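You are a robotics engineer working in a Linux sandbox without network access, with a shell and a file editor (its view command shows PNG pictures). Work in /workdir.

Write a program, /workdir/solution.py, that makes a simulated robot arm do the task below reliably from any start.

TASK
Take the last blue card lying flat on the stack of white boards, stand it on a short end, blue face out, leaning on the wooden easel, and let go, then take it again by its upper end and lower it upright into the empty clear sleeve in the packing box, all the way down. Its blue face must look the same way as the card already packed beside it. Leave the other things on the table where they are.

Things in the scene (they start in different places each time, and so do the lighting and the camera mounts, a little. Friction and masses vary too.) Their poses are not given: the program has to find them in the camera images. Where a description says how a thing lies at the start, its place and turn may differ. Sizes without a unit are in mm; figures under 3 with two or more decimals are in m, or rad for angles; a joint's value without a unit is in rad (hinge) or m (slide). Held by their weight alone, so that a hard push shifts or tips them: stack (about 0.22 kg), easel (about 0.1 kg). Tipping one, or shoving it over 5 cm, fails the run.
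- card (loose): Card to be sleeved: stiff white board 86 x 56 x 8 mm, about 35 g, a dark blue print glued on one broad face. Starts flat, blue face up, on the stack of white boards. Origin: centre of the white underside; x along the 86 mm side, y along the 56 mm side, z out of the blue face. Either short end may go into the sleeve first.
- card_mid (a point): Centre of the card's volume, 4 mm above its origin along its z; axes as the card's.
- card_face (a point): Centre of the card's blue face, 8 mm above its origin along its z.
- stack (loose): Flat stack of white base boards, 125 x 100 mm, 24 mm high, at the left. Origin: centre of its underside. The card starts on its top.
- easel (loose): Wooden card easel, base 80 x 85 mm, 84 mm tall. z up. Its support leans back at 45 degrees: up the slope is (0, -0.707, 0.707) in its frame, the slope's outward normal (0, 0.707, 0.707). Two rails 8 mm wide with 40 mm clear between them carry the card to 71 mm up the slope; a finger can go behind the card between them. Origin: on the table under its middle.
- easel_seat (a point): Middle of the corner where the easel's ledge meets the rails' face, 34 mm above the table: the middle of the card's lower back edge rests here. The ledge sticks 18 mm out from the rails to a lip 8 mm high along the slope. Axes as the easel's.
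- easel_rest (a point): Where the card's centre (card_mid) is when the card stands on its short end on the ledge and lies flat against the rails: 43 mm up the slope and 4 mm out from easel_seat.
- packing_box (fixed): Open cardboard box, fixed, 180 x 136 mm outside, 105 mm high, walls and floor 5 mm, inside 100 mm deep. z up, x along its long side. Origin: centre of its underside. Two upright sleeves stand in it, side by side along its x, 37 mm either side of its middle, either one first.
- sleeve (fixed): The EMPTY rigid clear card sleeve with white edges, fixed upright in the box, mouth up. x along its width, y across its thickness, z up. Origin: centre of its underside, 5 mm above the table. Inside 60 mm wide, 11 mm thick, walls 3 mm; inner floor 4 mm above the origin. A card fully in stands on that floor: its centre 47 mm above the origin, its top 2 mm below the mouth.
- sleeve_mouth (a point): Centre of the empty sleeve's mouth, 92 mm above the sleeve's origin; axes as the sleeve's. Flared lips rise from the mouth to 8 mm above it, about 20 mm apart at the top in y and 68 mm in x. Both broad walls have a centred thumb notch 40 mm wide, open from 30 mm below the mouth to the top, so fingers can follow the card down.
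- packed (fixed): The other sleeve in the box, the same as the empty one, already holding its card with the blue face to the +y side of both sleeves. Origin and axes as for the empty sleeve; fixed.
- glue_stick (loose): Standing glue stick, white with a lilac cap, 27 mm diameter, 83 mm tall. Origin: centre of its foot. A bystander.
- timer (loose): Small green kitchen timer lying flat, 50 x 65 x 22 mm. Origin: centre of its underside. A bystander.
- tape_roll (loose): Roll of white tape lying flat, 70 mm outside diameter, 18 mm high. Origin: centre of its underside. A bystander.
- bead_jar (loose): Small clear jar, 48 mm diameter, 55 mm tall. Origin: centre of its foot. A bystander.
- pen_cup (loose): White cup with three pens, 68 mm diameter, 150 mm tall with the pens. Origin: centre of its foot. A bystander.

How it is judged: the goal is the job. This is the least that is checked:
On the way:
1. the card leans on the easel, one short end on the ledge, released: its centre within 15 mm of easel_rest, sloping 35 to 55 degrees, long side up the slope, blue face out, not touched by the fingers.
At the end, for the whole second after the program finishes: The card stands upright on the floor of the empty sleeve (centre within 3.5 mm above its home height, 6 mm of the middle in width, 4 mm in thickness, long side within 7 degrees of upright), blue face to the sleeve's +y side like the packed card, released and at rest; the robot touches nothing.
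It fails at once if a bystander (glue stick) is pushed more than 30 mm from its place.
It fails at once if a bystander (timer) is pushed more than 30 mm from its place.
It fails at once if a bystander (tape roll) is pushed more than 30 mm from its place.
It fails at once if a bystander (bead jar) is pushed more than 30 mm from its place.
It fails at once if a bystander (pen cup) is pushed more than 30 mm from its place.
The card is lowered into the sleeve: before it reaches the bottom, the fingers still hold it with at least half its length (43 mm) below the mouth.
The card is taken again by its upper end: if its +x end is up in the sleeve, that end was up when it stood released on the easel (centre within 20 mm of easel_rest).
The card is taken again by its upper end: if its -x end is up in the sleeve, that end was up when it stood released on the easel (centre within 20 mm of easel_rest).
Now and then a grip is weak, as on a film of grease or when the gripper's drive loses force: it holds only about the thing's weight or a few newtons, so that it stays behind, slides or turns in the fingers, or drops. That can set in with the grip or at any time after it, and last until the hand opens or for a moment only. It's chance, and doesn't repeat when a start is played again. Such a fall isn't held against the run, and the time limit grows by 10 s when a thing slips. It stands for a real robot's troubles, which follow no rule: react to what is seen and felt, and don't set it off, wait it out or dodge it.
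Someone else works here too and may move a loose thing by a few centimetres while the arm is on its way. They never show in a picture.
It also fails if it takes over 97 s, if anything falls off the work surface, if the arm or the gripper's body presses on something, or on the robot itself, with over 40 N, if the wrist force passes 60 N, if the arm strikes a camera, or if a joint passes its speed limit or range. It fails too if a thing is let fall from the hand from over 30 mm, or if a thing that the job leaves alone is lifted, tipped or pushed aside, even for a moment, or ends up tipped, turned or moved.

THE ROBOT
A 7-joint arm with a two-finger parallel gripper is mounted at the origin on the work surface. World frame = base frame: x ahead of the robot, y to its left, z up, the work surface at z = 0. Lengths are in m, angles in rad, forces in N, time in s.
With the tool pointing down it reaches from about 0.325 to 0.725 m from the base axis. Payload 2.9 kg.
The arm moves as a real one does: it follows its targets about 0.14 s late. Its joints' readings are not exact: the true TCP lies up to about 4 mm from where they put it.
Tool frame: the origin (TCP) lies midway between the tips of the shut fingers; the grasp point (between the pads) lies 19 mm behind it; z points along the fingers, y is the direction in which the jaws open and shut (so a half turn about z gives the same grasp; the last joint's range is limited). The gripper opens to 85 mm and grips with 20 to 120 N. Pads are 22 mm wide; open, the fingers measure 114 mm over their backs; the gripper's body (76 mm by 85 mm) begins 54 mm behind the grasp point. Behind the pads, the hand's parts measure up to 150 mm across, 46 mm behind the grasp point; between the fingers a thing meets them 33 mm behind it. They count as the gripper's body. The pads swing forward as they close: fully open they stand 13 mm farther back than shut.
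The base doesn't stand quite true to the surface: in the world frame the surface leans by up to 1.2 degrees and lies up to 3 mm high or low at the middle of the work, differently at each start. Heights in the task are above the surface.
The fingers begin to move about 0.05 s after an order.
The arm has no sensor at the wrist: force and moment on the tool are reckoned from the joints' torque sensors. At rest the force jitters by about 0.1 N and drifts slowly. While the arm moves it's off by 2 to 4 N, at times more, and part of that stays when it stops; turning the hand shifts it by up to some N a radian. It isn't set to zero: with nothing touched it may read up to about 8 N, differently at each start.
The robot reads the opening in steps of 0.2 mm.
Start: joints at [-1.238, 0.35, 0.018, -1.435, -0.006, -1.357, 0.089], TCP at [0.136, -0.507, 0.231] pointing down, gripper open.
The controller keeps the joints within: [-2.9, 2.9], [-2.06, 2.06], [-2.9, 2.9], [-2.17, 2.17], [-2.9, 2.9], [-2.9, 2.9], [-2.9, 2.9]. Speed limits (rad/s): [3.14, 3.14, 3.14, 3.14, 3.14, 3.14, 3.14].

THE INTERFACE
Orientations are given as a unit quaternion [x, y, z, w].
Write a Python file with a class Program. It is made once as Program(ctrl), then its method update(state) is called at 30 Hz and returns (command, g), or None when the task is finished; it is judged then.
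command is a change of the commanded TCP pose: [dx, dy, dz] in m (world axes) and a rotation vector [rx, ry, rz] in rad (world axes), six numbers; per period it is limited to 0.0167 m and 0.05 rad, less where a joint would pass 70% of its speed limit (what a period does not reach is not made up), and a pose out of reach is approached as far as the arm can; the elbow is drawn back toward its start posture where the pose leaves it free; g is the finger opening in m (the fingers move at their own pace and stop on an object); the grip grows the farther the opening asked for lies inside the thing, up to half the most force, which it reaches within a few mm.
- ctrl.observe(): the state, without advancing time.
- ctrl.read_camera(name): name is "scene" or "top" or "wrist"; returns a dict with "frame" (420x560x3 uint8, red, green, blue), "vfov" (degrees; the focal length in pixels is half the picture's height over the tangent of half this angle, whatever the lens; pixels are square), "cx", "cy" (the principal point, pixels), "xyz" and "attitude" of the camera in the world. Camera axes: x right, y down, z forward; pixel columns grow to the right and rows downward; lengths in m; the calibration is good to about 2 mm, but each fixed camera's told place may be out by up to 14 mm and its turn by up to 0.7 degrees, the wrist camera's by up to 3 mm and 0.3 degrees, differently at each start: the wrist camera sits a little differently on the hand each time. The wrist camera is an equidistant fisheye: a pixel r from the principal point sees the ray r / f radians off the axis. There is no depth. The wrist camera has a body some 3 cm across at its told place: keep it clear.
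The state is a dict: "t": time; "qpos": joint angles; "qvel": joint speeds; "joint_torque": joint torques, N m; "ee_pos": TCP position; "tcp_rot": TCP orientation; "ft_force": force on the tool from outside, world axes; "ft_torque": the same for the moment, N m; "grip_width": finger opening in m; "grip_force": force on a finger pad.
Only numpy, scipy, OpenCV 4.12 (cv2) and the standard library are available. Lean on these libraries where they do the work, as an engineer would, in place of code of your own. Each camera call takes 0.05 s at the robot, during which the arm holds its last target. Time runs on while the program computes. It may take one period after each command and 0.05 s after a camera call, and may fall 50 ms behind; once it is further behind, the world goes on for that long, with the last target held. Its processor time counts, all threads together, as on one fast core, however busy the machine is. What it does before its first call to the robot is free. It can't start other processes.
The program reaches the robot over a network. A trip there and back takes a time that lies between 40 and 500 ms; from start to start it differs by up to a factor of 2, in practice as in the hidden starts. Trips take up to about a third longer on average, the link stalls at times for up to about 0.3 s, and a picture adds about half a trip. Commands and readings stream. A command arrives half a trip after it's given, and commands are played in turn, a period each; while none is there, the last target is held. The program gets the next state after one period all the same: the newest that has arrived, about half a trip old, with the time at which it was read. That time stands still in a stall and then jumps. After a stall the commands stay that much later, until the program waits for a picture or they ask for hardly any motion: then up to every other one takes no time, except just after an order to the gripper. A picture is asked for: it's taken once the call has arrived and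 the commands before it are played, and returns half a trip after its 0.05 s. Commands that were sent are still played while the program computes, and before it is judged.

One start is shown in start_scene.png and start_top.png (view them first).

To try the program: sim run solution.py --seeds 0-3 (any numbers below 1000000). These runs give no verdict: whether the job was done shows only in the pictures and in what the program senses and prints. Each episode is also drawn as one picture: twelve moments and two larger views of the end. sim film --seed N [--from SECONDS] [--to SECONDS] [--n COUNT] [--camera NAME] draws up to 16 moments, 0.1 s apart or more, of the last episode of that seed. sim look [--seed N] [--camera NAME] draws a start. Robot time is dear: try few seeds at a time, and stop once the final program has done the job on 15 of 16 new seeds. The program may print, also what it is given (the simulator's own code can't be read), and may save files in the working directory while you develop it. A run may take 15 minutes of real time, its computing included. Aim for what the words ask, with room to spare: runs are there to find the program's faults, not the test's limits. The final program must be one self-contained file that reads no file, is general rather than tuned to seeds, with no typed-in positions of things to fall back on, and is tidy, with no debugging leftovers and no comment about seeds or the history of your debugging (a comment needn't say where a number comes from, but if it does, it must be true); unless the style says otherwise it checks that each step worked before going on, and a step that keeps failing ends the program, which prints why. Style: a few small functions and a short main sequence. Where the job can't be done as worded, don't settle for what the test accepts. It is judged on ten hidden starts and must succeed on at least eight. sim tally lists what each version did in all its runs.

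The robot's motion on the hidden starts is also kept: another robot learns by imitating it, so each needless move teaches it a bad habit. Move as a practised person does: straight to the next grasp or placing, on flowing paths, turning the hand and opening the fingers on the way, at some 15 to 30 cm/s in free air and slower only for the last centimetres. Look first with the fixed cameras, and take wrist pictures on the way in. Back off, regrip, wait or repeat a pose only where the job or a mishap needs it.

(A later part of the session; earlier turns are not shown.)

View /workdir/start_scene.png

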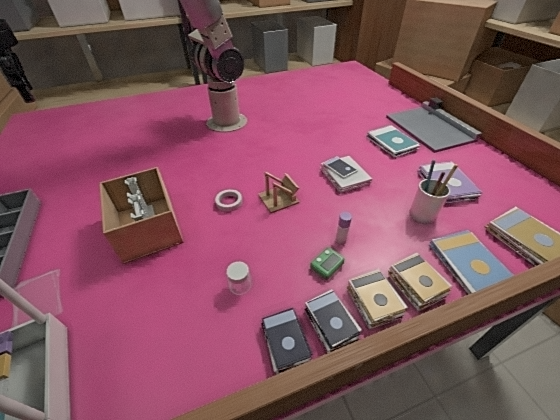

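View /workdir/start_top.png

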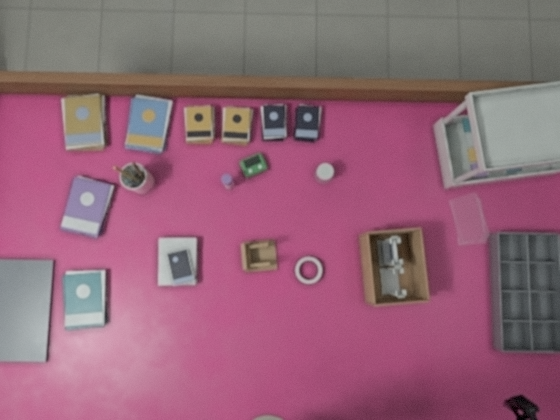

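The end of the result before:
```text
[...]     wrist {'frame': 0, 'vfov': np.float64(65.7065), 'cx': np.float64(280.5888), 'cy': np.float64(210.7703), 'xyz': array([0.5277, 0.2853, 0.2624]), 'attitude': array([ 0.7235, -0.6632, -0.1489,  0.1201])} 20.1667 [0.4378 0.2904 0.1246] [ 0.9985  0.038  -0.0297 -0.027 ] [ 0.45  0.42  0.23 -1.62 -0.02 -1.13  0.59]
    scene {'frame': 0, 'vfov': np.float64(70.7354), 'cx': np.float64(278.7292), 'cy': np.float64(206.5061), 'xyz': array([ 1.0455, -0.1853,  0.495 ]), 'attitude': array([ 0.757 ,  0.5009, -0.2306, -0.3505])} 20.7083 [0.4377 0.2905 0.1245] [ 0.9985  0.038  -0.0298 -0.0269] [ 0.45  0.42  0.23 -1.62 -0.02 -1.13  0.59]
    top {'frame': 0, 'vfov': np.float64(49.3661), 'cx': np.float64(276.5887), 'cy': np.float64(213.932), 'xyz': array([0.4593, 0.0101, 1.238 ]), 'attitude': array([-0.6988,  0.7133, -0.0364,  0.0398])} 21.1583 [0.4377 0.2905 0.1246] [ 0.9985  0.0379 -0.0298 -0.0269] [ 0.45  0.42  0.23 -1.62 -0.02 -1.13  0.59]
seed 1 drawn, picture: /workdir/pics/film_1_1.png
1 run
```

```bash
cd /workdir; cat > dev/v0.py <<'E'
import pickle,cv2,numpy as np
from scipy.spatial.transform import Rotation as R
np.set_printoptions(precision=4,suppress=True,linewidth=200)
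log,pics=pickle.load(open('dev/d/ex0.pkl','rb'))
w=[(p,s) for n,p,s in pics if n=='wrist']
for p,s in w:
    r=R.from_quat(s['tcp_rot']); print(r.inv().apply(p['xyz']-s['ee_pos']),(r.inv()*R.from_quat(p['attitude'])).as_matrix().ravel())
ims=[cv2.resize(p['frame'][...,::-1],None,fx=1.6,fy=1.6,interpolation=cv2.INTER_CUBIC) for p,s in w[1:]]
cv2.imwrite('m.png',np.vstack([np.hstack(ims[i:i+2]) for i in (0,2,4)]))
for s in log[::4]:
    print(round(s['t'],3),s['ee_pos'],s.get('cmd',[None])[0],s['ft_force'].round(1),s['grip_width'],np.abs(s['qvel']).max().round(2))
E
python3 dev/v0.py
```

View /workdir/m.png

View /workdir/pics/film_1_1.png

```text
[ 0.081   0.0037 -0.1431] [ 0.0014 -0.948  -0.3184  1.      0.0012  0.0008 -0.0003 -0.3184  0.948 ]
[ 0.0787  0.0081 -0.1431] [-0.0057 -0.9478 -0.3189  1.     -0.0064  0.001  -0.003  -0.3189  0.9478]
[ 0.0802  0.0057 -0.1437] [-0.0024 -0.9481 -0.318   1.     -0.003   0.0015 -0.0023 -0.318   0.9481]
[ 0.0812  0.0037 -0.1432] [ 0.0009 -0.948  -0.3182  1.      0.0008  0.0006 -0.0003 -0.3182  0.948 ]
[ 0.0807  0.0037 -0.1431] [ 0.0021 -0.9479 -0.3187  1.      0.0014  0.0025 -0.002  -0.3187  0.9479]
[ 0.0811  0.0041 -0.1433] [ 0.0008 -0.9482 -0.3176  1.      0.0004  0.0014 -0.0012 -0.3176  0.9482]
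[ 0.0811  0.004  -0.1432] [ 0.0016 -0.9481 -0.318   1.      0.0015  0.0007 -0.0002 -0.318   0.9481]
0.0 [ 0.1365 -0.5041  0.2256] [ 0.1367 -0.5039  0.2255] [-0.4 -2.8 -0.6] 0.085324 0.0
1.575 [ 0.1364 -0.5042  0.2258] [ 0.143  -0.4995  0.2251] [-1.1 -2.2  0.5] 0.085324 0.0
1.692 [ 0.1364 -0.5042  0.2258] [ 0.1567 -0.4899  0.224 ] [-1.2 -2.2  0.5] 0.085324 0.0
1.833 [ 0.1364 -0.5042  0.2258] [ 0.1767 -0.4759  0.2225] [-1.4 -2.4  0.4] 0.084992 0.0
1.975 [ 0.1378 -0.5038  0.226 ] [ 0.2016 -0.4584  0.2206] [-1.1 -1.9  0.9] 0.084992 0.08
2.083 [ 0.1437 -0.5004  0.2275] [ 0.2304 -0.4382  0.2184] [-1.6 -2.4 -1. ] 0.084992 0.15
2.2 [ 0.1574 -0.4915  0.2279] [ 0.2619 -0.4161  0.2159] [-0.6 -3.2 -1.4] 0.084992 0.22
2.367 [ 0.1846 -0.4732  0.2272] [ 0.2949 -0.3929  0.2134] [-0.2 -1.9 -0.8] 0.084992 0.3
2.483 [ 0.2075 -0.4573  0.2257] [ 0.3282 -0.3696  0.2109] [-0.9 -1.6  0.1] 0.084992 0.34
2.617 [ 0.2368 -0.4368  0.2237] [ 0.3605 -0.3468  0.2084] [ 1.1 -1.  -0.6] 0.084992 0.38
2.775 [ 0.2746 -0.4102  0.2208] [ 0.3908 -0.3256  0.2061] [-1.  -0.8  0.1] 0.084992 0.41
2.908 [ 0.3062 -0.3877  0.2186] [ 0.4179 -0.3066  0.204 ] [-0.5 -0.5 -0.3] 0.084992 0.38
2.992 [ 0.3249 -0.3746  0.2182] [ 0.4405 -0.2907  0.2023] [ 0.6 -1.1 -0.2] 0.084992 0.35
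3.167 [ 0.3609 -0.3451  0.2148] [ 0.4574 -0.2788  0.201 ] [ 0.5 -0.3 -0.6] 0.084992 0.38
3.308 [ 0.3919 -0.3236  0.2123] [ 0.4676 -0.2717  0.2002] [-0.6  0.6  0.1] 0.084992 0.36
3.425 [ 0.416  -0.3074  0.2106] None [ 0.2  2.2 -0.2] 0.084992 0.33
3.575 [ 0.4428 -0.2884  0.2088] None [2.  2.  0.8] 0.084992 0.3
3.708 [ 0.4618 -0.2747  0.2071] None [ 1.7  3.3 -1.9] 0.084992 0.17
3.833 [ 0.4681 -0.2724  0.2061] [ 0.47   -0.27    0.1998] [-0.2  3.3 -2.4] 0.084992 0.1
4.517 [ 0.4685 -0.2735  0.2057] [ 0.47   -0.27    0.1963] [-1.   1.1 -1.6] 0.084992 0.01
4.65 [ 0.4688 -0.273   0.2057] [ 0.47   -0.27    0.1892] [-1.2  0.9 -1.2] 0.084992 0.0
4.783 [ 0.4687 -0.273   0.2057] [ 0.47 -0.27  0.18] [-1.1  1.4 -1.2] 0.08051 0.03
4.933 [ 0.4697 -0.2734  0.2042] [ 0.47 -0.27  0.17] [-1.2  0.9 -0.2] 0.05976 0.09
5.067 [ 0.4716 -0.2742  0.2003] [ 0.47   -0.27    0.1608] [-0.   0.8  0.8] 0.039508 0.13
5.183 [ 0.4707 -0.2736  0.1924] [ 0.47   -0.27    0.1537] [0.3 2.3 2.3] 0.021082 0.14
5.333 [ 0.47   -0.2732  0.1818] [ 0.47   -0.27    0.1502] [0.5 2.8 1.2] 0.007968 0.15
5.45 [ 0.4698 -0.2731  0.1744] None [-0.1  0.2  2.1] 0.007968 0.15
5.592 [ 0.4695 -0.273   0.1653] None [-0.3  1.4  1.1] 0.007968 0.13
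5.717 [ 0.4694 -0.2729  0.1593] None [-0.6  1.   0.7] 0.007968 0.08
6.367 [ 0.4697 -0.2694  0.1542] [ 0.4698 -0.268   0.15  ] [-2.   1.1  0.2] 0.007968 0.03
6.525 [ 0.4697 -0.2709  0.1549] [ 0.4689 -0.2598  0.15  ] [-0.4  1.1  0.1] 0.007968 0.01
6.658 [ 0.4691 -0.2727  0.1554] [ 0.4673 -0.2461  0.15  ] [0.4 2.1 0.3] 0.007968 0.03
6.8 [ 0.4691 -0.2725  0.1554] [ 0.4653 -0.2278  0.15  ] [0.7 2.  0.3] 0.025065999999999998 0.03
6.942 [ 0.4704 -0.2708  0.1554] [ 0.4629 -0.2059  0.15  ] [1.6 2.1 1.1] 0.046148 0.08
7.067 [ 0.4699 -0.2632  0.1541] [ 0.4602 -0.1814  0.15  ] [ 1.6 -1.   0.3] 0.06457399999999999 0.16
7.2 [ 0.4678 -0.2489  0.1548] [ 0.4572 -0.1552  0.15  ] [ 0.2 -0.7  0.1] 0.08266799999999999 0.22
7.317 [ 0.4657 -0.2327  0.1554] [ 0.4543 -0.1283  0.15  ] [-0.2  0.4  1.3] 0.084992 0.27
7.45 [ 0.4632 -0.2111  0.1558] [ 0.4513 -0.1016  0.15  ] [-1.1  1.3 -0.5] 0.084992 0.31
7.608 [ 0.4601 -0.1821  0.156 ] [ 0.4485 -0.0761  0.15  ] [ 0.8  1.6 -0.9] 0.084992 0.35
7.742 [ 0.4572 -0.156   0.1561] [ 0.4459 -0.0527  0.15  ] [1.9 0.1 1.6] 0.084992 0.39
7.833 [ 0.4549 -0.1381  0.1562] [ 0.4436 -0.0325  0.15  ] [ 0.4  0.8 -0.1] 0.084992 0.4
8.0 [ 0.4503 -0.106   0.1564] [ 0.4418 -0.0164  0.15  ] [2.2 0.1 0.9] 0.084992 0.41
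8.142 [ 0.4471 -0.0787  0.1564] [ 0.4406 -0.0053  0.15  ] [1.8 2.3 1.3] 0.084992 0.4
8.258 [ 0.4451 -0.057   0.1564] [ 0.44   -0.0002  0.15  ] [-0.8  0.5  0. ] 0.084992 0.38
8.408 [ 0.4426 -0.0325  0.1565] None [ 0.2  1.7 -0.2] 0.084992 0.3
8.508 [ 0.4413 -0.0206  0.1564] None [0.3 1.1 0.8] 0.084992 0.23
8.658 [ 0.44  -0.008  0.156] None [0.  1.1 0.3] 0.084992 0.15
9.358 [ 0.4383 -0.0031  0.1559] [ 0.44   -0.0004  0.15  ] [0.1 1.6 0.6] 0.084992 0.02
9.475 [ 0.4388 -0.0031  0.1558] [ 0.44   -0.0019  0.15  ] [0.3 1.3 0.6] 0.084992 0.01
9.608 [ 0.4391 -0.003   0.1557] [ 0.44   -0.0044  0.15  ] [0.2 1.6 0.8] 0.084992 0.01
9.767 [ 0.4393 -0.003   0.1557] [ 0.44   -0.0078  0.15  ] [-0.   1.7  1.3] 0.069388 0.06
9.9 [ 0.4396 -0.0025  0.1557] [ 0.44   -0.0119  0.15  ] [-1.   2.   0.4] 0.0498 0.23
10.033 [ 0.4404 -0.0043  0.1556] [ 0.44   -0.0164  0.15  ] [-0.1  1.2  0.2] 0.030543999999999998 0.39
10.158 [ 0.4405 -0.0069  0.1556] [ 0.44   -0.0213  0.15  ] [1.3 0.4 1.2] 0.030046 0.52
10.275 [ 0.4405 -0.0102  0.1556] [ 0.44   -0.0262  0.15  ] [1.2 0.6 0. ] 0.030046 0.55
10.433 [ 0.4404 -0.0146  0.1555] [ 0.44   -0.0312  0.15  ] [1.2 1.9 1.3] 0.030046 0.64
10.567 [ 0.4404 -0.0195  0.1554] [ 0.44   -0.0359  0.15  ] [0.6 2.2 0.1] 0.030046 0.67
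10.658 [ 0.4415 -0.0233  0.1552] [ 0.44   -0.0402  0.15  ] [1.6 0.8 0.4] 0.030046 0.66
10.833 [ 0.4411 -0.0308  0.1548] [ 0.44  -0.044  0.15 ] [2.4 1.9 0.7] 0.030046 0.58
10.967 [ 0.44   -0.0393  0.1541] [ 0.44  -0.047  0.15 ] [1.  1.5 0.3] 0.030046 0.5
11.1 [ 0.4396 -0.0467  0.1538] [ 0.44  -0.049  0.15 ] [ 0.8  1.5 -0.9] 0.030046 0.44
11.233 [ 0.4389 -0.0531  0.1533] [ 0.44 -0.05  0.15] [-0.  -1.6  0.2] 0.030046 0.34
11.358 [ 0.4387 -0.056   0.1533] None [ 1.8 -0.5 -0.3] 0.030046 0.27
11.475 [ 0.4386 -0.0564  0.1539] None [ 2.  -1.3  0.6] 0.030046 0.21
11.6 [ 0.439  -0.0553  0.1546] None [ 1.7 -0.2 -0. ] 0.030046 0.13
12.3 [ 0.4403 -0.0527  0.1563] [ 0.4401 -0.0496  0.15  ] [ 1.  -2.1 -0.3] 0.030046 0.0
12.425 [ 0.4403 -0.0526  0.1563] [ 0.4403 -0.0478  0.1502] [ 1.  -2.3 -0.3] 0.030046 0.0
12.567 [ 0.4401 -0.0529  0.1561] [ 0.4408 -0.0446  0.1504] [ 1.  -2.1  0.3] 0.030046 0.01
12.692 [ 0.44   -0.053   0.1559] [ 0.4415 -0.0404  0.1507] [ 0.9 -1.7  1. ] 0.039508 0.04
12.842 [ 0.4395 -0.0526  0.1543] [ 0.4423 -0.0351  0.1511] [ 0.7 -1.8  0.3] 0.055942 0.17
12.975 [ 0.4396 -0.0501  0.1548] [ 0.4433 -0.0289  0.1516] [ 1.5 -1.4  0.3] 0.055942 0.29
13.075 [ 0.4395 -0.0483  0.155 ] [ 0.4443 -0.0219  0.1522] [ 0.7 -1.3  0.3] 0.055942 0.38
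13.242 [ 0.4405 -0.0425  0.1557] [ 0.4455 -0.0144  0.1527] [ 0.8 -0.8  0.3] 0.055942 0.53
13.367 [ 0.4422 -0.0363  0.1567] [ 0.4467 -0.0063  0.1534] [ 1.6 -1.7  0.9] 0.055942 0.67
13.5 [ 0.4433 -0.0295  0.1574] [0.448  0.0021 0.154 ] [ 0.8 -0.1  2.1] 0.055942 0.91
13.642 [ 0.4442 -0.022   0.1579] [0.4493 0.0107 0.1547] [ 0.5 -1.8 -0.2] 0.055942 1.26
13.767 [ 0.4443 -0.0146  0.1583] [0.4507 0.0193 0.1553] [ 2.6 -0.7 -1.9] 0.055942 1.66
13.875 [ 0.4441 -0.0095  0.1584] [0.452  0.0279 0.156 ] [ 0.3 -0.1 -0.6] 0.055942 2.04
13.975 [ 0.4447 -0.002   0.1589] [0.4533 0.0363 0.1566] [1.2 3.  1.5] 0.055942 2.29
14.117 [0.4454 0.011  0.159 ] [0.4545 0.0444 0.1573] [ 0.4 -1.   0.8] 0.055942 2.18
14.292 [0.4464 0.0185 0.1594] [0.4557 0.0519 0.1578] [-1.9 -1.   0.5] 0.055942 2.2
14.433 [0.4482 0.0261 0.1622] [0.4567 0.0589 0.1584] [-1.  -1.  -0.8] 0.055942 2.18
14.567 [0.4458 0.033  0.1599] [0.4577 0.0651 0.1589] [-0.3 -0.7 -0.1] 0.055942 1.88
14.7 [0.4468 0.0406 0.1603] [0.4585 0.0704 0.1593] [ 0.1 -1.1  1.2] 0.055942 1.46
14.842 [0.4492 0.0509 0.161 ] [0.4592 0.0746 0.1596] [-0.3  1.3  0.8] 0.055942 1.08
14.942 [0.4501 0.0566 0.1614] [0.4597 0.0778 0.1598] [-2.1 -0.2  1.5] 0.055942 0.86
15.092 [0.4512 0.0645 0.1619] [0.4599 0.0796 0.16  ] [-0.6 -2.7  1.7] 0.055942 0.64
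15.217 [0.4519 0.0693 0.1621] None [-0.4 -1.2  0.2] 0.055942 0.53
15.358 [0.4529 0.0735 0.1627] None [ 0.2 -1.2  0.9] 0.055942 0.38
15.5 [0.4547 0.0757 0.1638] None [ 0.2 -1.3  0.7] 0.055942 0.24
15.608 [0.4562 0.0743 0.1644] [0.46   0.0801 0.16  ] [-1.1 -1.  -0.1] 0.055942 0.16
16.367 [0.4575 0.0703 0.1646] [0.4598 0.082  0.1596] [-3.1 -0.8  1. ] 0.055942 0.0
16.483 [0.4576 0.0704 0.1646] [0.4594 0.0862 0.1589] [-3.1 -0.9  1. ] 0.055942 0.0
16.633 [0.4578 0.0704 0.1646] [0.4589 0.0924 0.1577] [-2.7 -0.6  1.4] 0.06308 0.05
16.7 [0.4576 0.0707 0.1644] [0.4581 0.1006 0.1563] [-3.6 -1.   1.6] 0.072376 0.07
16.883 [0.4578 0.0744 0.1627] [0.4572 0.1103 0.1545] [-1.8 -1.1  1.1] 0.084992 0.18
17.033 [0.4586 0.0808 0.1618] [0.4562 0.1215 0.1525] [-0.6 -1.5  2.2] 0.084992 0.3
17.158 [0.4578 0.0867 0.1611] [0.4551 0.1338 0.1502] [-0.9  0.1  2.5] 0.084992 0.34
17.283 [0.4571 0.0936 0.1599] [0.4539 0.147  0.1478] [-0.3 -0.8  2.3] 0.084992 0.45
17.4 [0.4566 0.1008 0.1587] [0.4526 0.161  0.1453] [ 0.2 -1.5  1. ] 0.084992 0.53
17.517 [0.4558 0.1099 0.1572] [0.4513 0.1754 0.1427] [ 0.3 -1.5  1. ] 0.084992 0.5
17.658 [0.4548 0.1213 0.155 ] [0.45 0.19 0.14] [-1.1 -0.5  0.3] 0.084992 0.65
17.833 [0.4529 0.1395 0.152 ] [0.4487 0.2046 0.1373] [0.7 1.2 2.5] 0.084992 0.78
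17.967 [0.4515 0.1538 0.1495] [0.4474 0.219  0.1347] [-0.4 -0.2 -0.2] 0.084992 0.85
18.092 [0.4498 0.167  0.1467] [0.4461 0.233  0.1322] [ 0.6 -0.2  0.7] 0.084992 0.9
18.167 [0.4481 0.1745 0.1444] [0.4449 0.2462 0.1298] [ 0.6 -1.4  1.8] 0.084992 0.93
18.367 [0.4445 0.1951 0.139 ] [0.4438 0.2585 0.1275] [-0.1  0.   1.1] 0.084992 0.95
18.5 [0.4432 0.2093 0.1369] [0.4428 0.2697 0.1255] [-0.3  0.3  0.4] 0.084992 0.95
18.633 [0.4424 0.2234 0.1369] [0.4419 0.2794 0.1237] [1.6 0.  0.9] 0.084992 0.92
18.733 [0.4416 0.2334 0.1358] [0.4411 0.2876 0.1223] [ 1.  -1.3 -0.9] 0.084992 0.88
18.9 [0.4409 0.2493 0.1331] [0.4406 0.2938 0.1211] [ 0.9 -1.2  0.8] 0.084992 0.79
19.0 [0.4406 0.258  0.1316] [0.4402 0.298  0.1204] [ 1.4 -0.6  0.6] 0.084992 0.72
19.167 [0.4395 0.2701 0.1294] [0.44   0.2999 0.12  ] [ 0.1 -0.3  1.3] 0.084992 0.58
19.292 [0.4389 0.2776 0.128 ] None [ 2.7  0.6 -0.8] 0.084992 0.47
19.408 [0.4384 0.2831 0.127 ] None [ 2.2 -0.2 -0.9] 0.084992 0.36
19.567 [0.4378 0.2882 0.126 ] None [ 1.2 -0.4 -0.2] 0.084992 0.16
```

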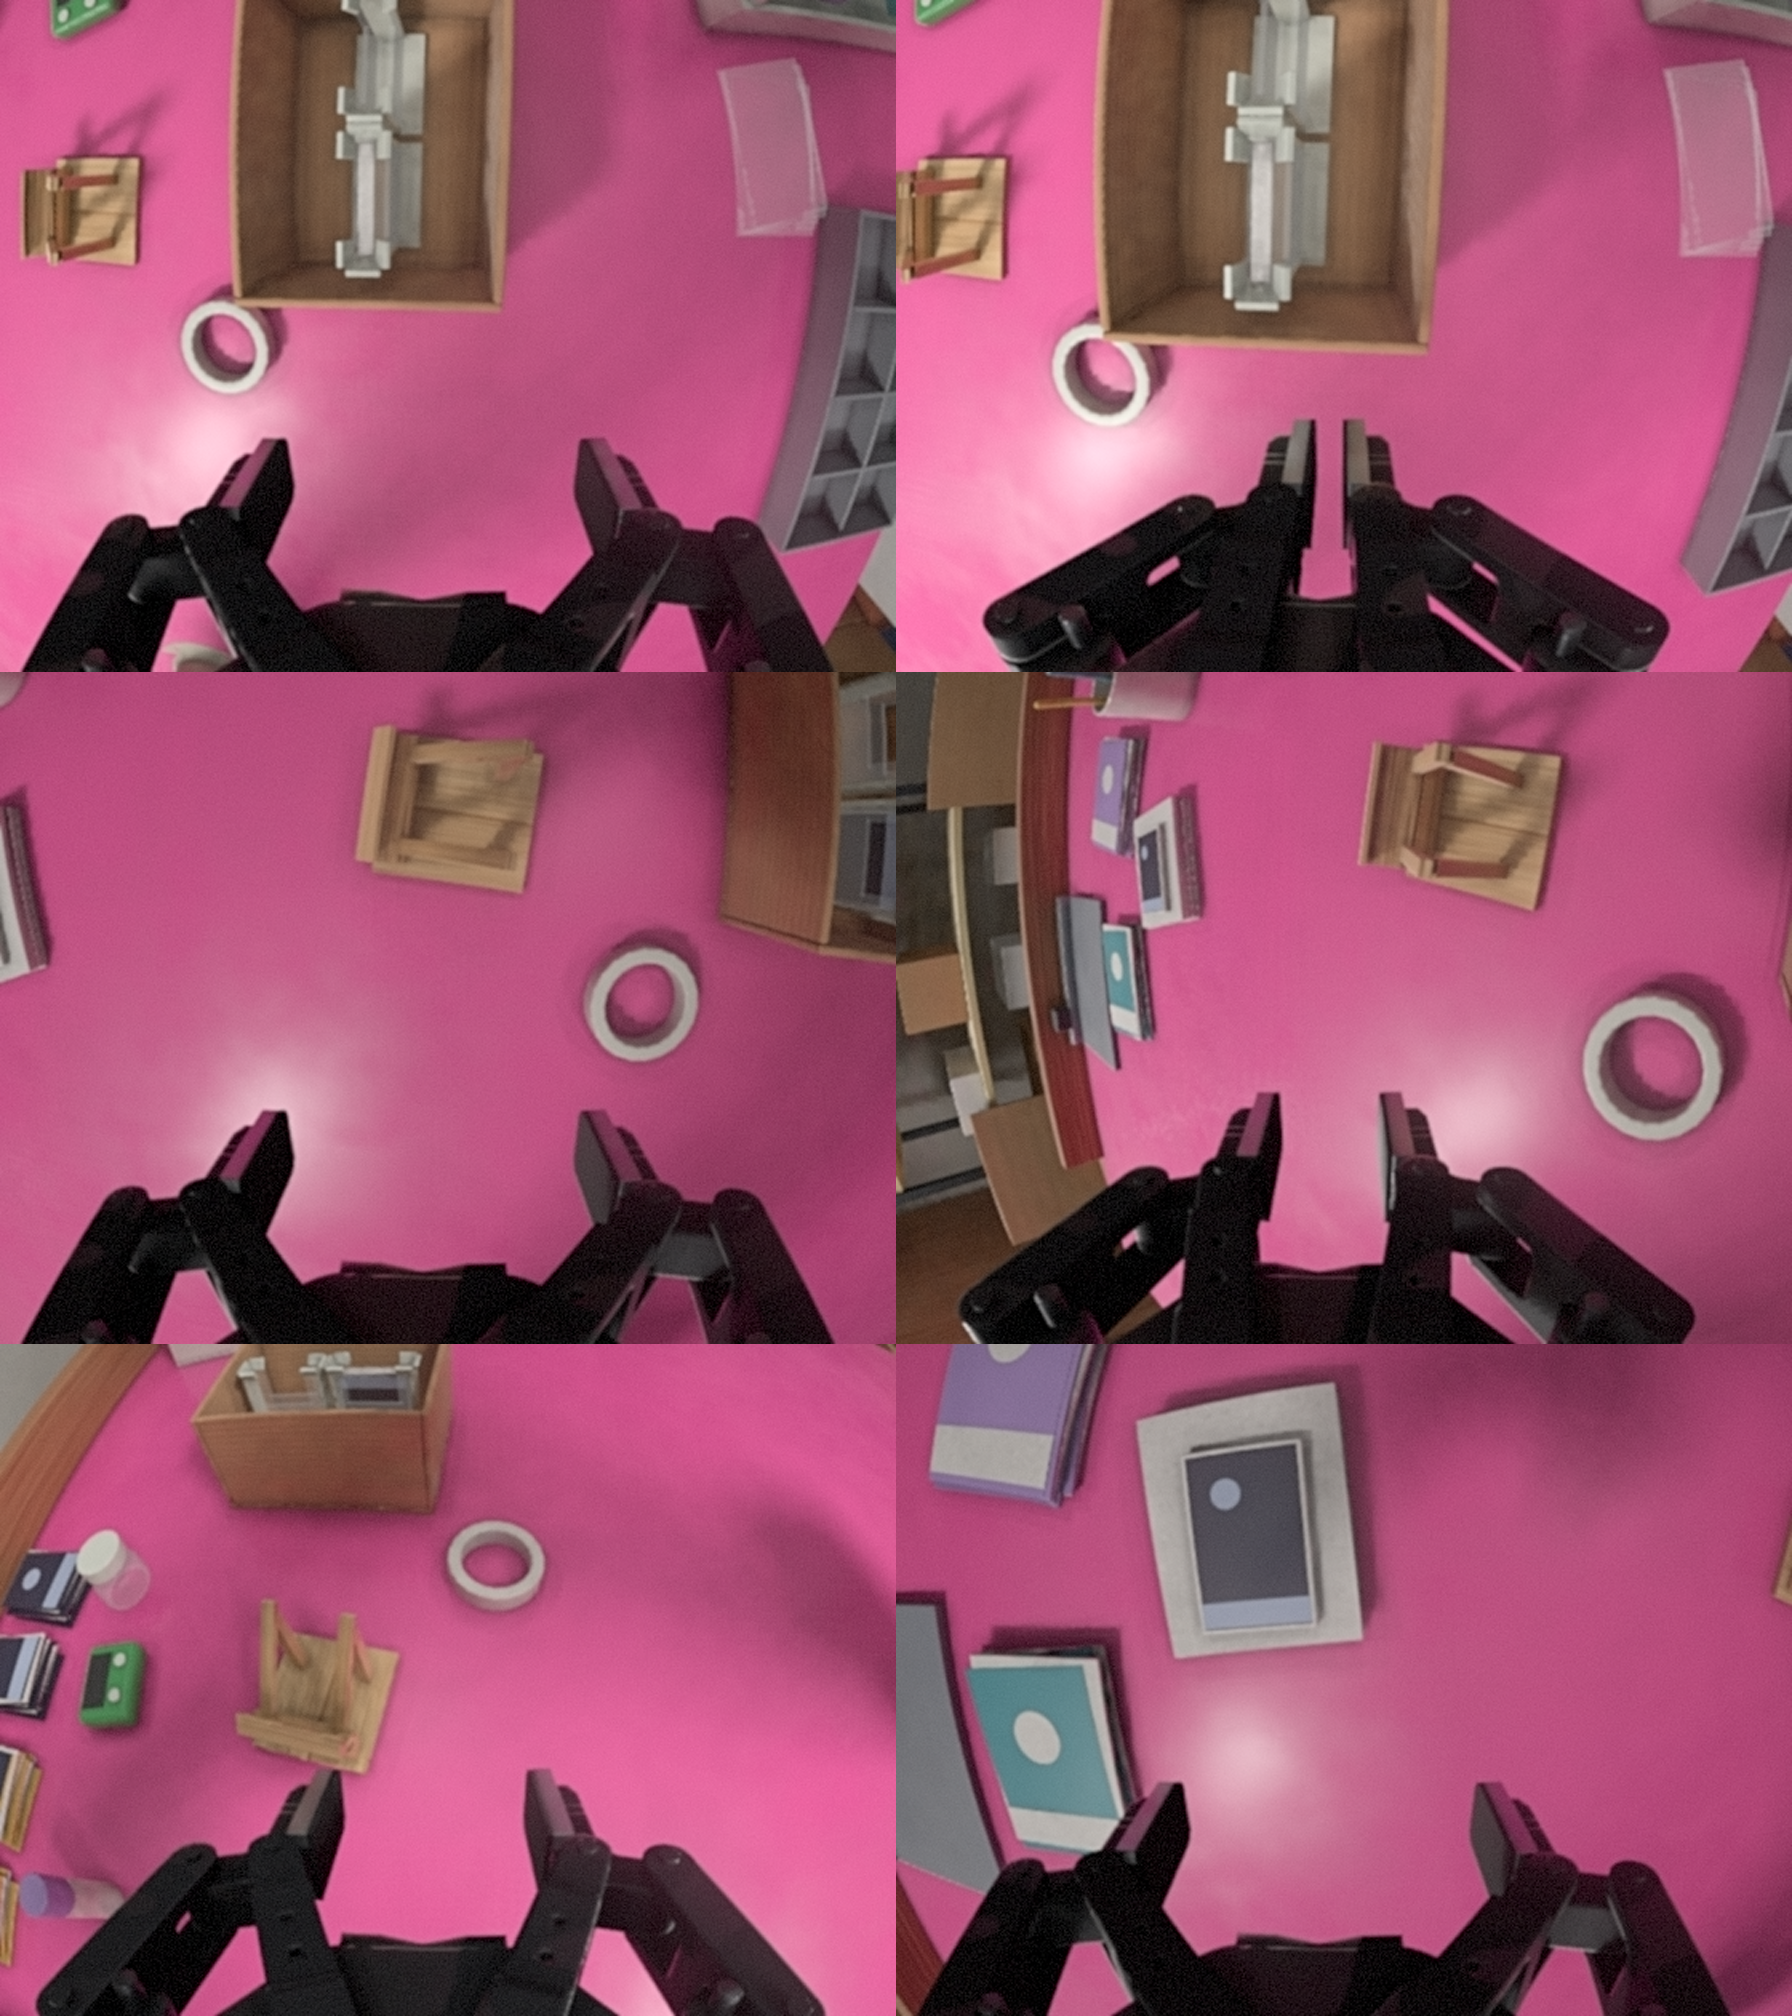

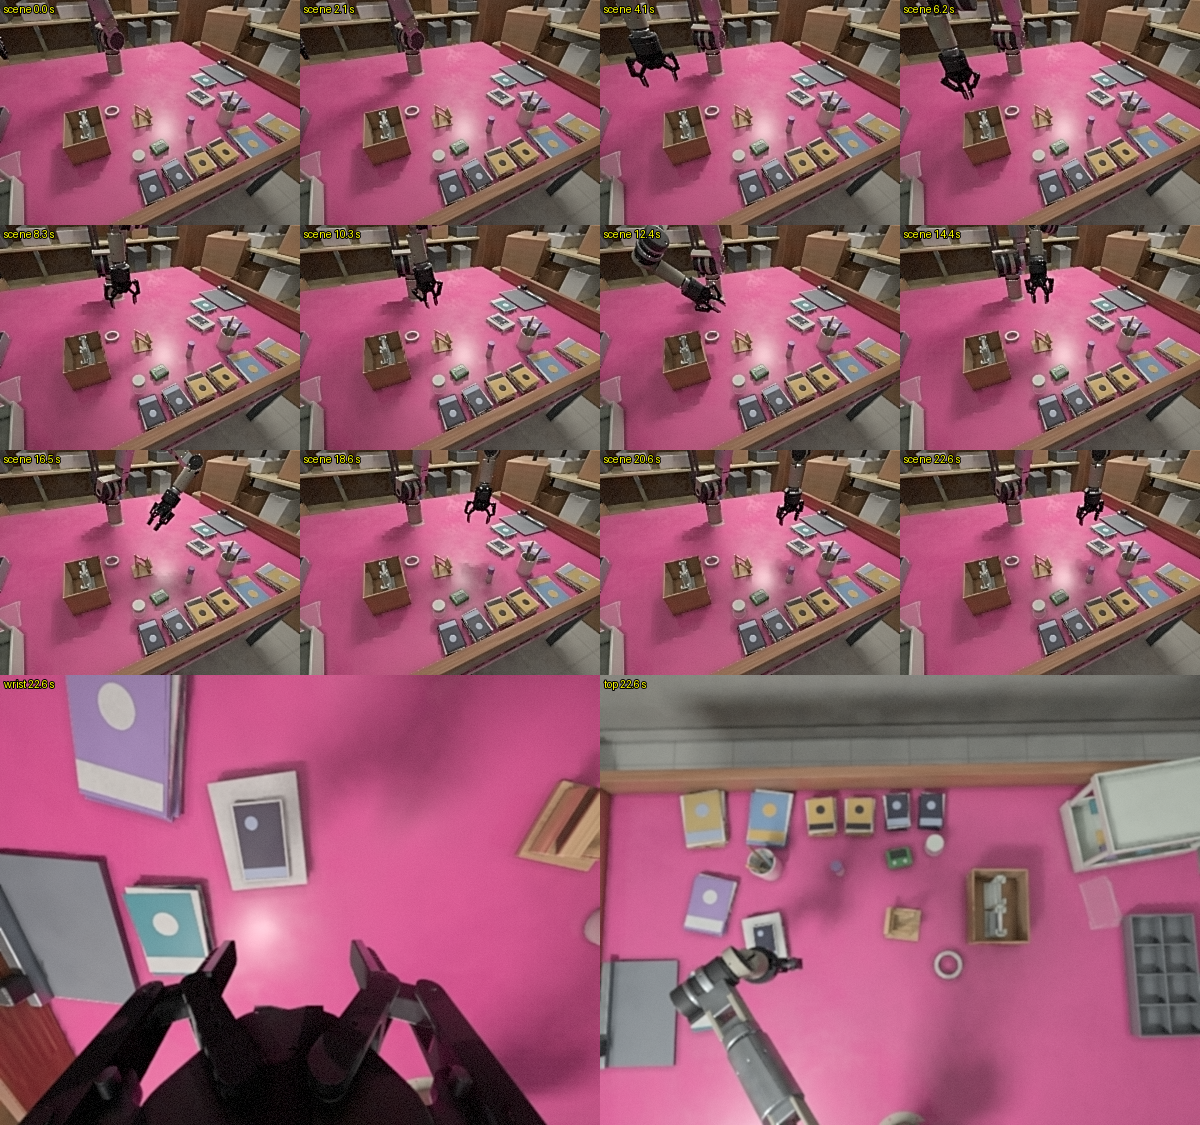

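```bash
cd /workdir; mkdir -p dev/look; time (for s in $(seq 10 33); do f=$(sim look --seed $s --camera top | sed 's/picture: //'); mv $f dev/look/top_$s.png; done); python3 -c "
import cv2,numpy as np
im=[cv2.resize(cv2.imread(f'dev/look/top_{i}.png')[130:350,100:460],None,fx=1.35,fy=1.35,interpolation=cv2.INTER_CUBIC) for i in range(10,34)]
cv2.imwrite('m.png',np.vstack([np.hstack(im[i:i+4]) for i in range(0,24,4)]))"; sim tally
```

View /workdir/m.png

```bash
cd /workdir; cat > dev/kin.py <<'E'
import pickle,numpy as np
from scipy.spatial.transform import Rotation as R
from scipy.optimize import least_squares
np.set_printoptions(precision=4,suppress=True,linewidth=200)
log,pics=pickle.load(open('dev/d/ex0.pkl','rb'))
log=log[::4]
Q=np.array([s['qpos'] for s in log]);P=np.array([s['ee_pos'] for s in log]);O=R.from_quat([s['tcp_rot'] for s in log])
import itertools
def fk(Q,sg,off,rt):
    r=R.identity(len(Q));p=np.zeros((len(Q),3))
    for i in range(7):
        p=p+r.apply(off[i]); r=r*R.from_rotvec(np.outer(Q[:,i]*sg[i],[0,0,1] if i%2==0 else [0,1,0]))
    return p+r.apply(off[7]),r*rt
best=[]
for sg in itertools.product([1,-1],repeat=7):
    p,r=fk(Q,sg,np.zeros((8,3)),R.identity()); d=r.inv()*O; m=d.mean(); best.append(((d*m.inv()).magnitude().mean(),sg,m))
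best.sort(key=lambda b:b[0]); print([(b[0],b[1],b[2].as_rotvec()) for b in best[:3]])
e,sg,m=best[0]
f=lambda x:np.r_[(fk(Q,sg,x.reshape(8,3),m)[0]-P).ravel(),x*1e-3]
r=least_squares(f,np.zeros(24));print(r.x.reshape(8,3),np.abs(r.fun).max())
E
python3 dev/kin.py
```

```text
version 1, dev/ex0.py: 1 runs, on seeds 1; peak wrist force 2 N, highest fall 0 mm, largest shift of a thing to be left alone 0 mm
The program as it stands hasn't run.

real	0m43.656s
user	0m0.721s
sys	0m0.230s
```

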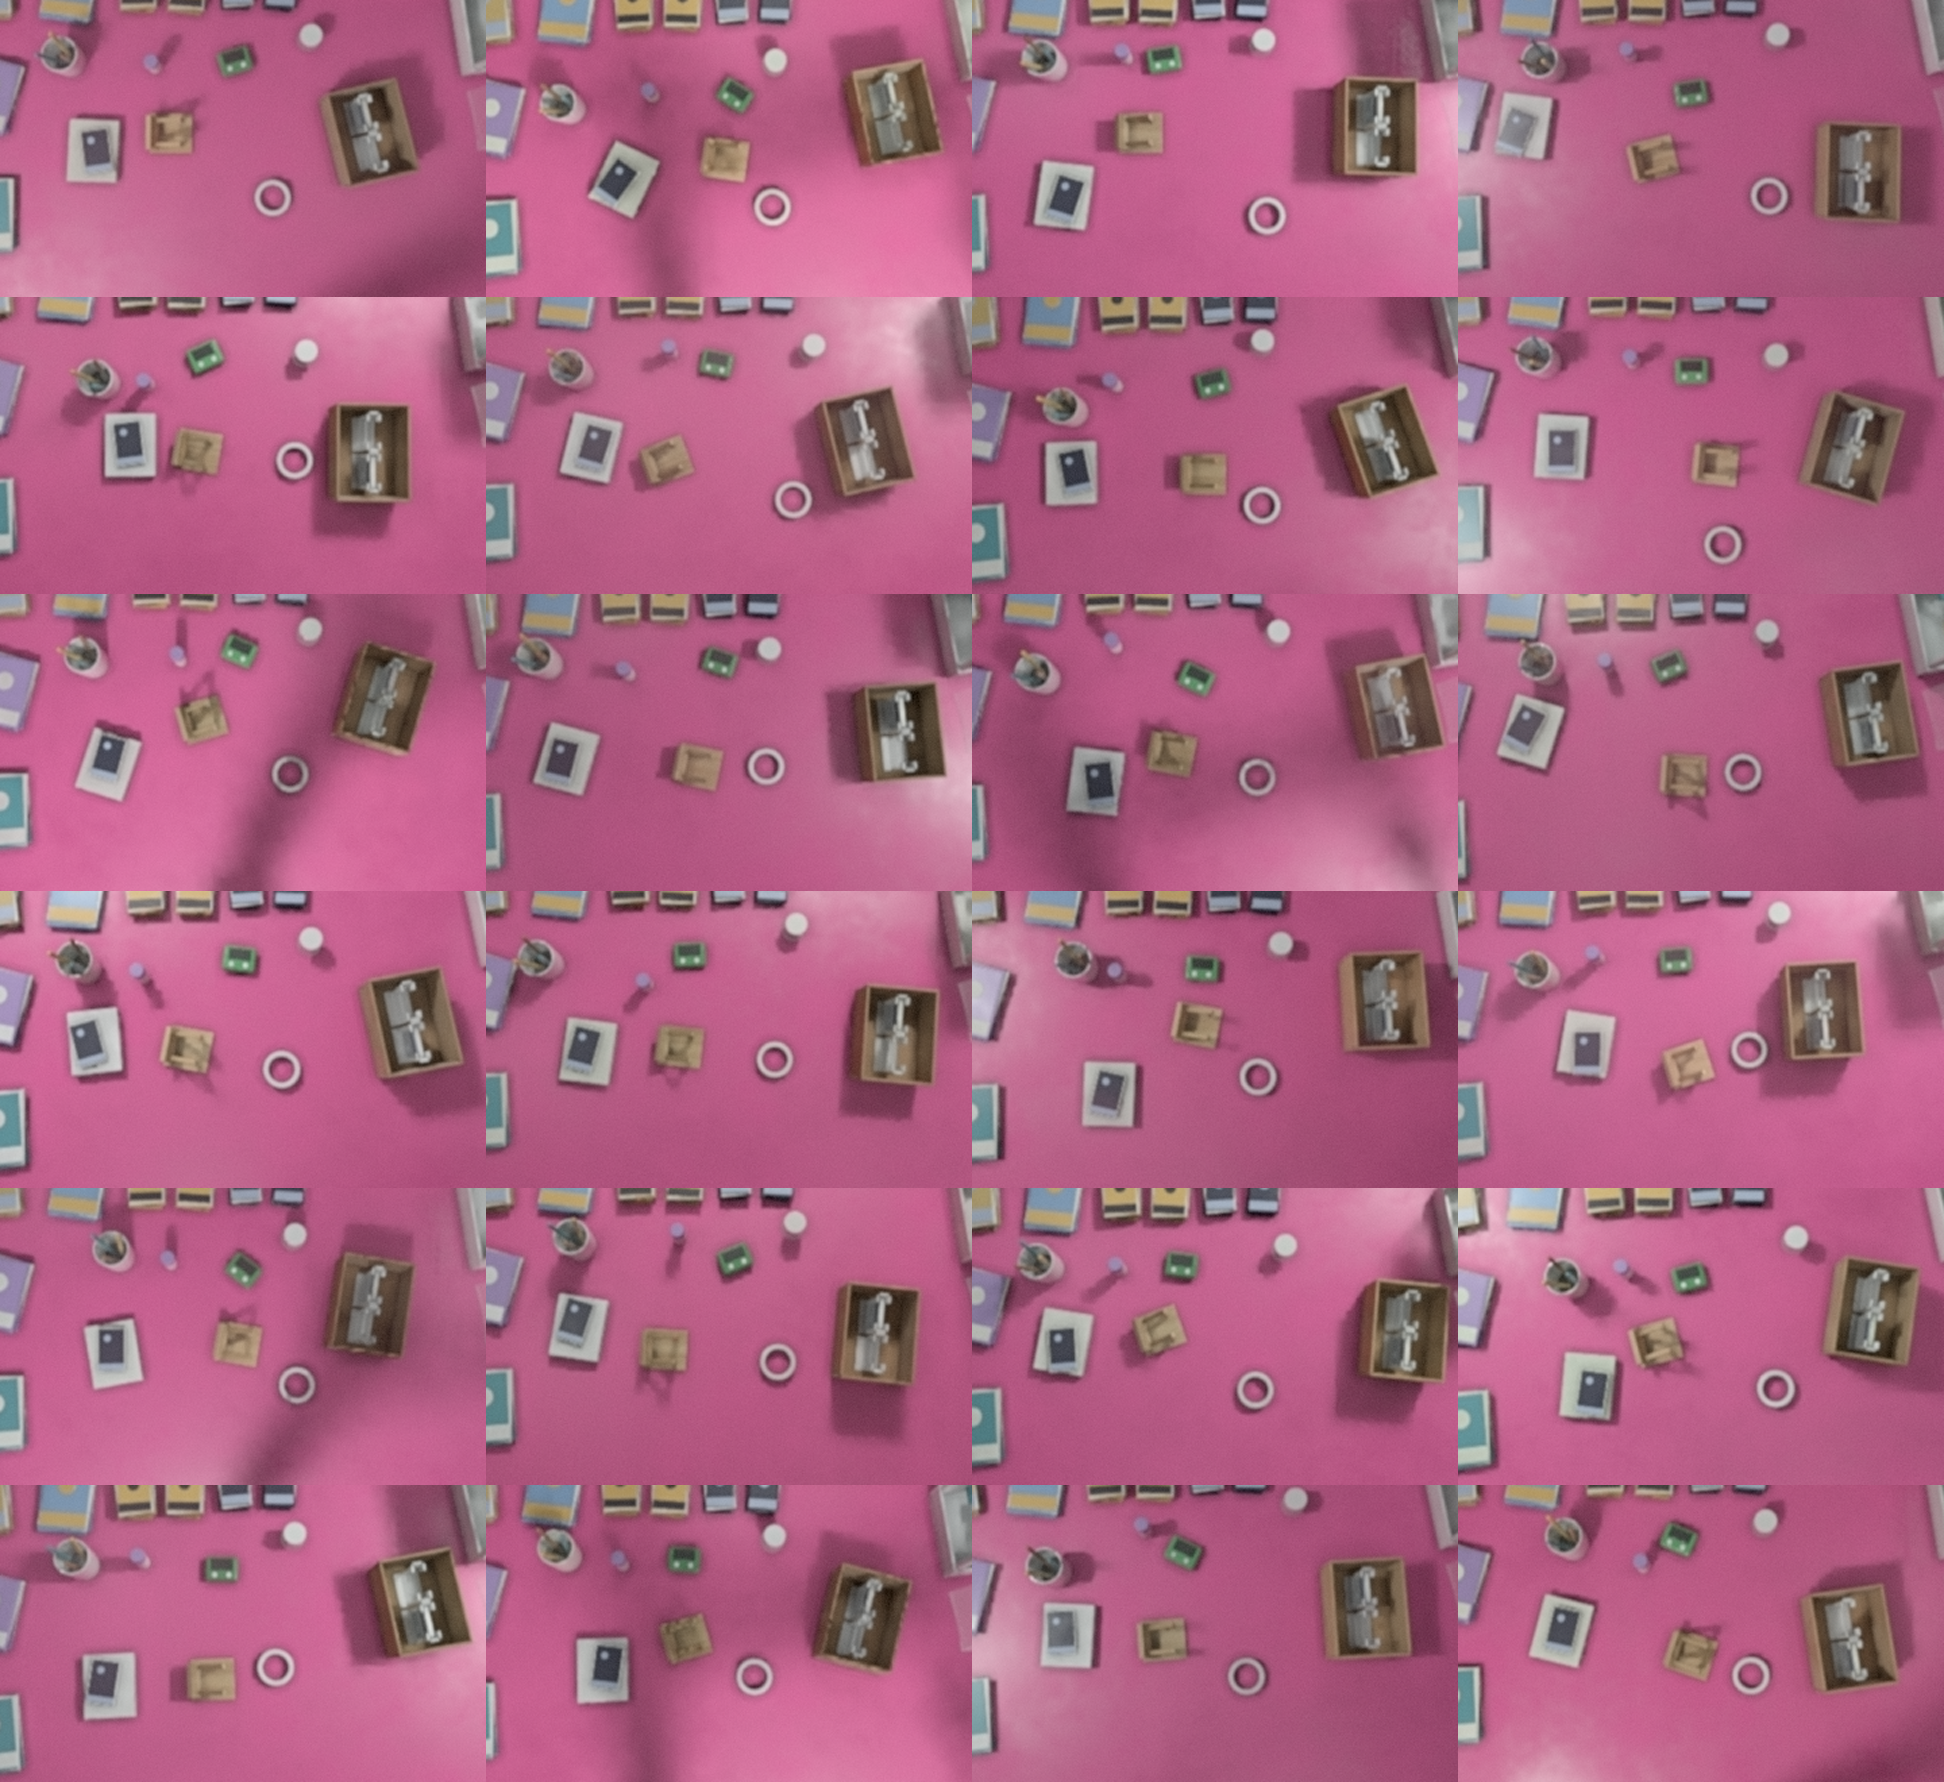

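```text
[(np.float64(2.202974100635104e-16), (1, 1, 1, -1, 1, -1, 1), array([ 0.    , -0.    ,  3.1416])), (np.float64(0.1492684369109703), (1, 1, -1, -1, 1, -1, 1), array([0.0285, 0.1379, 2.8754])), (np.float64(0.346662333933312), (1, 1, 1, 1, -1, -1, -1), array([ 3.0104,  0.0505, -0.1421]))]
[[-0.     -0.      0.1139]
 [ 0.      0.0328  0.1139]
 [-0.      0.0328  0.2119]
 [ 0.     -0.0285  0.2119]
 [-0.     -0.0285  0.1927]
 [ 0.     -0.0263  0.1927]
 [-0.     -0.0263  0.1564]
 [-0.      0.      0.1564]] 0.00021193476326239442
```

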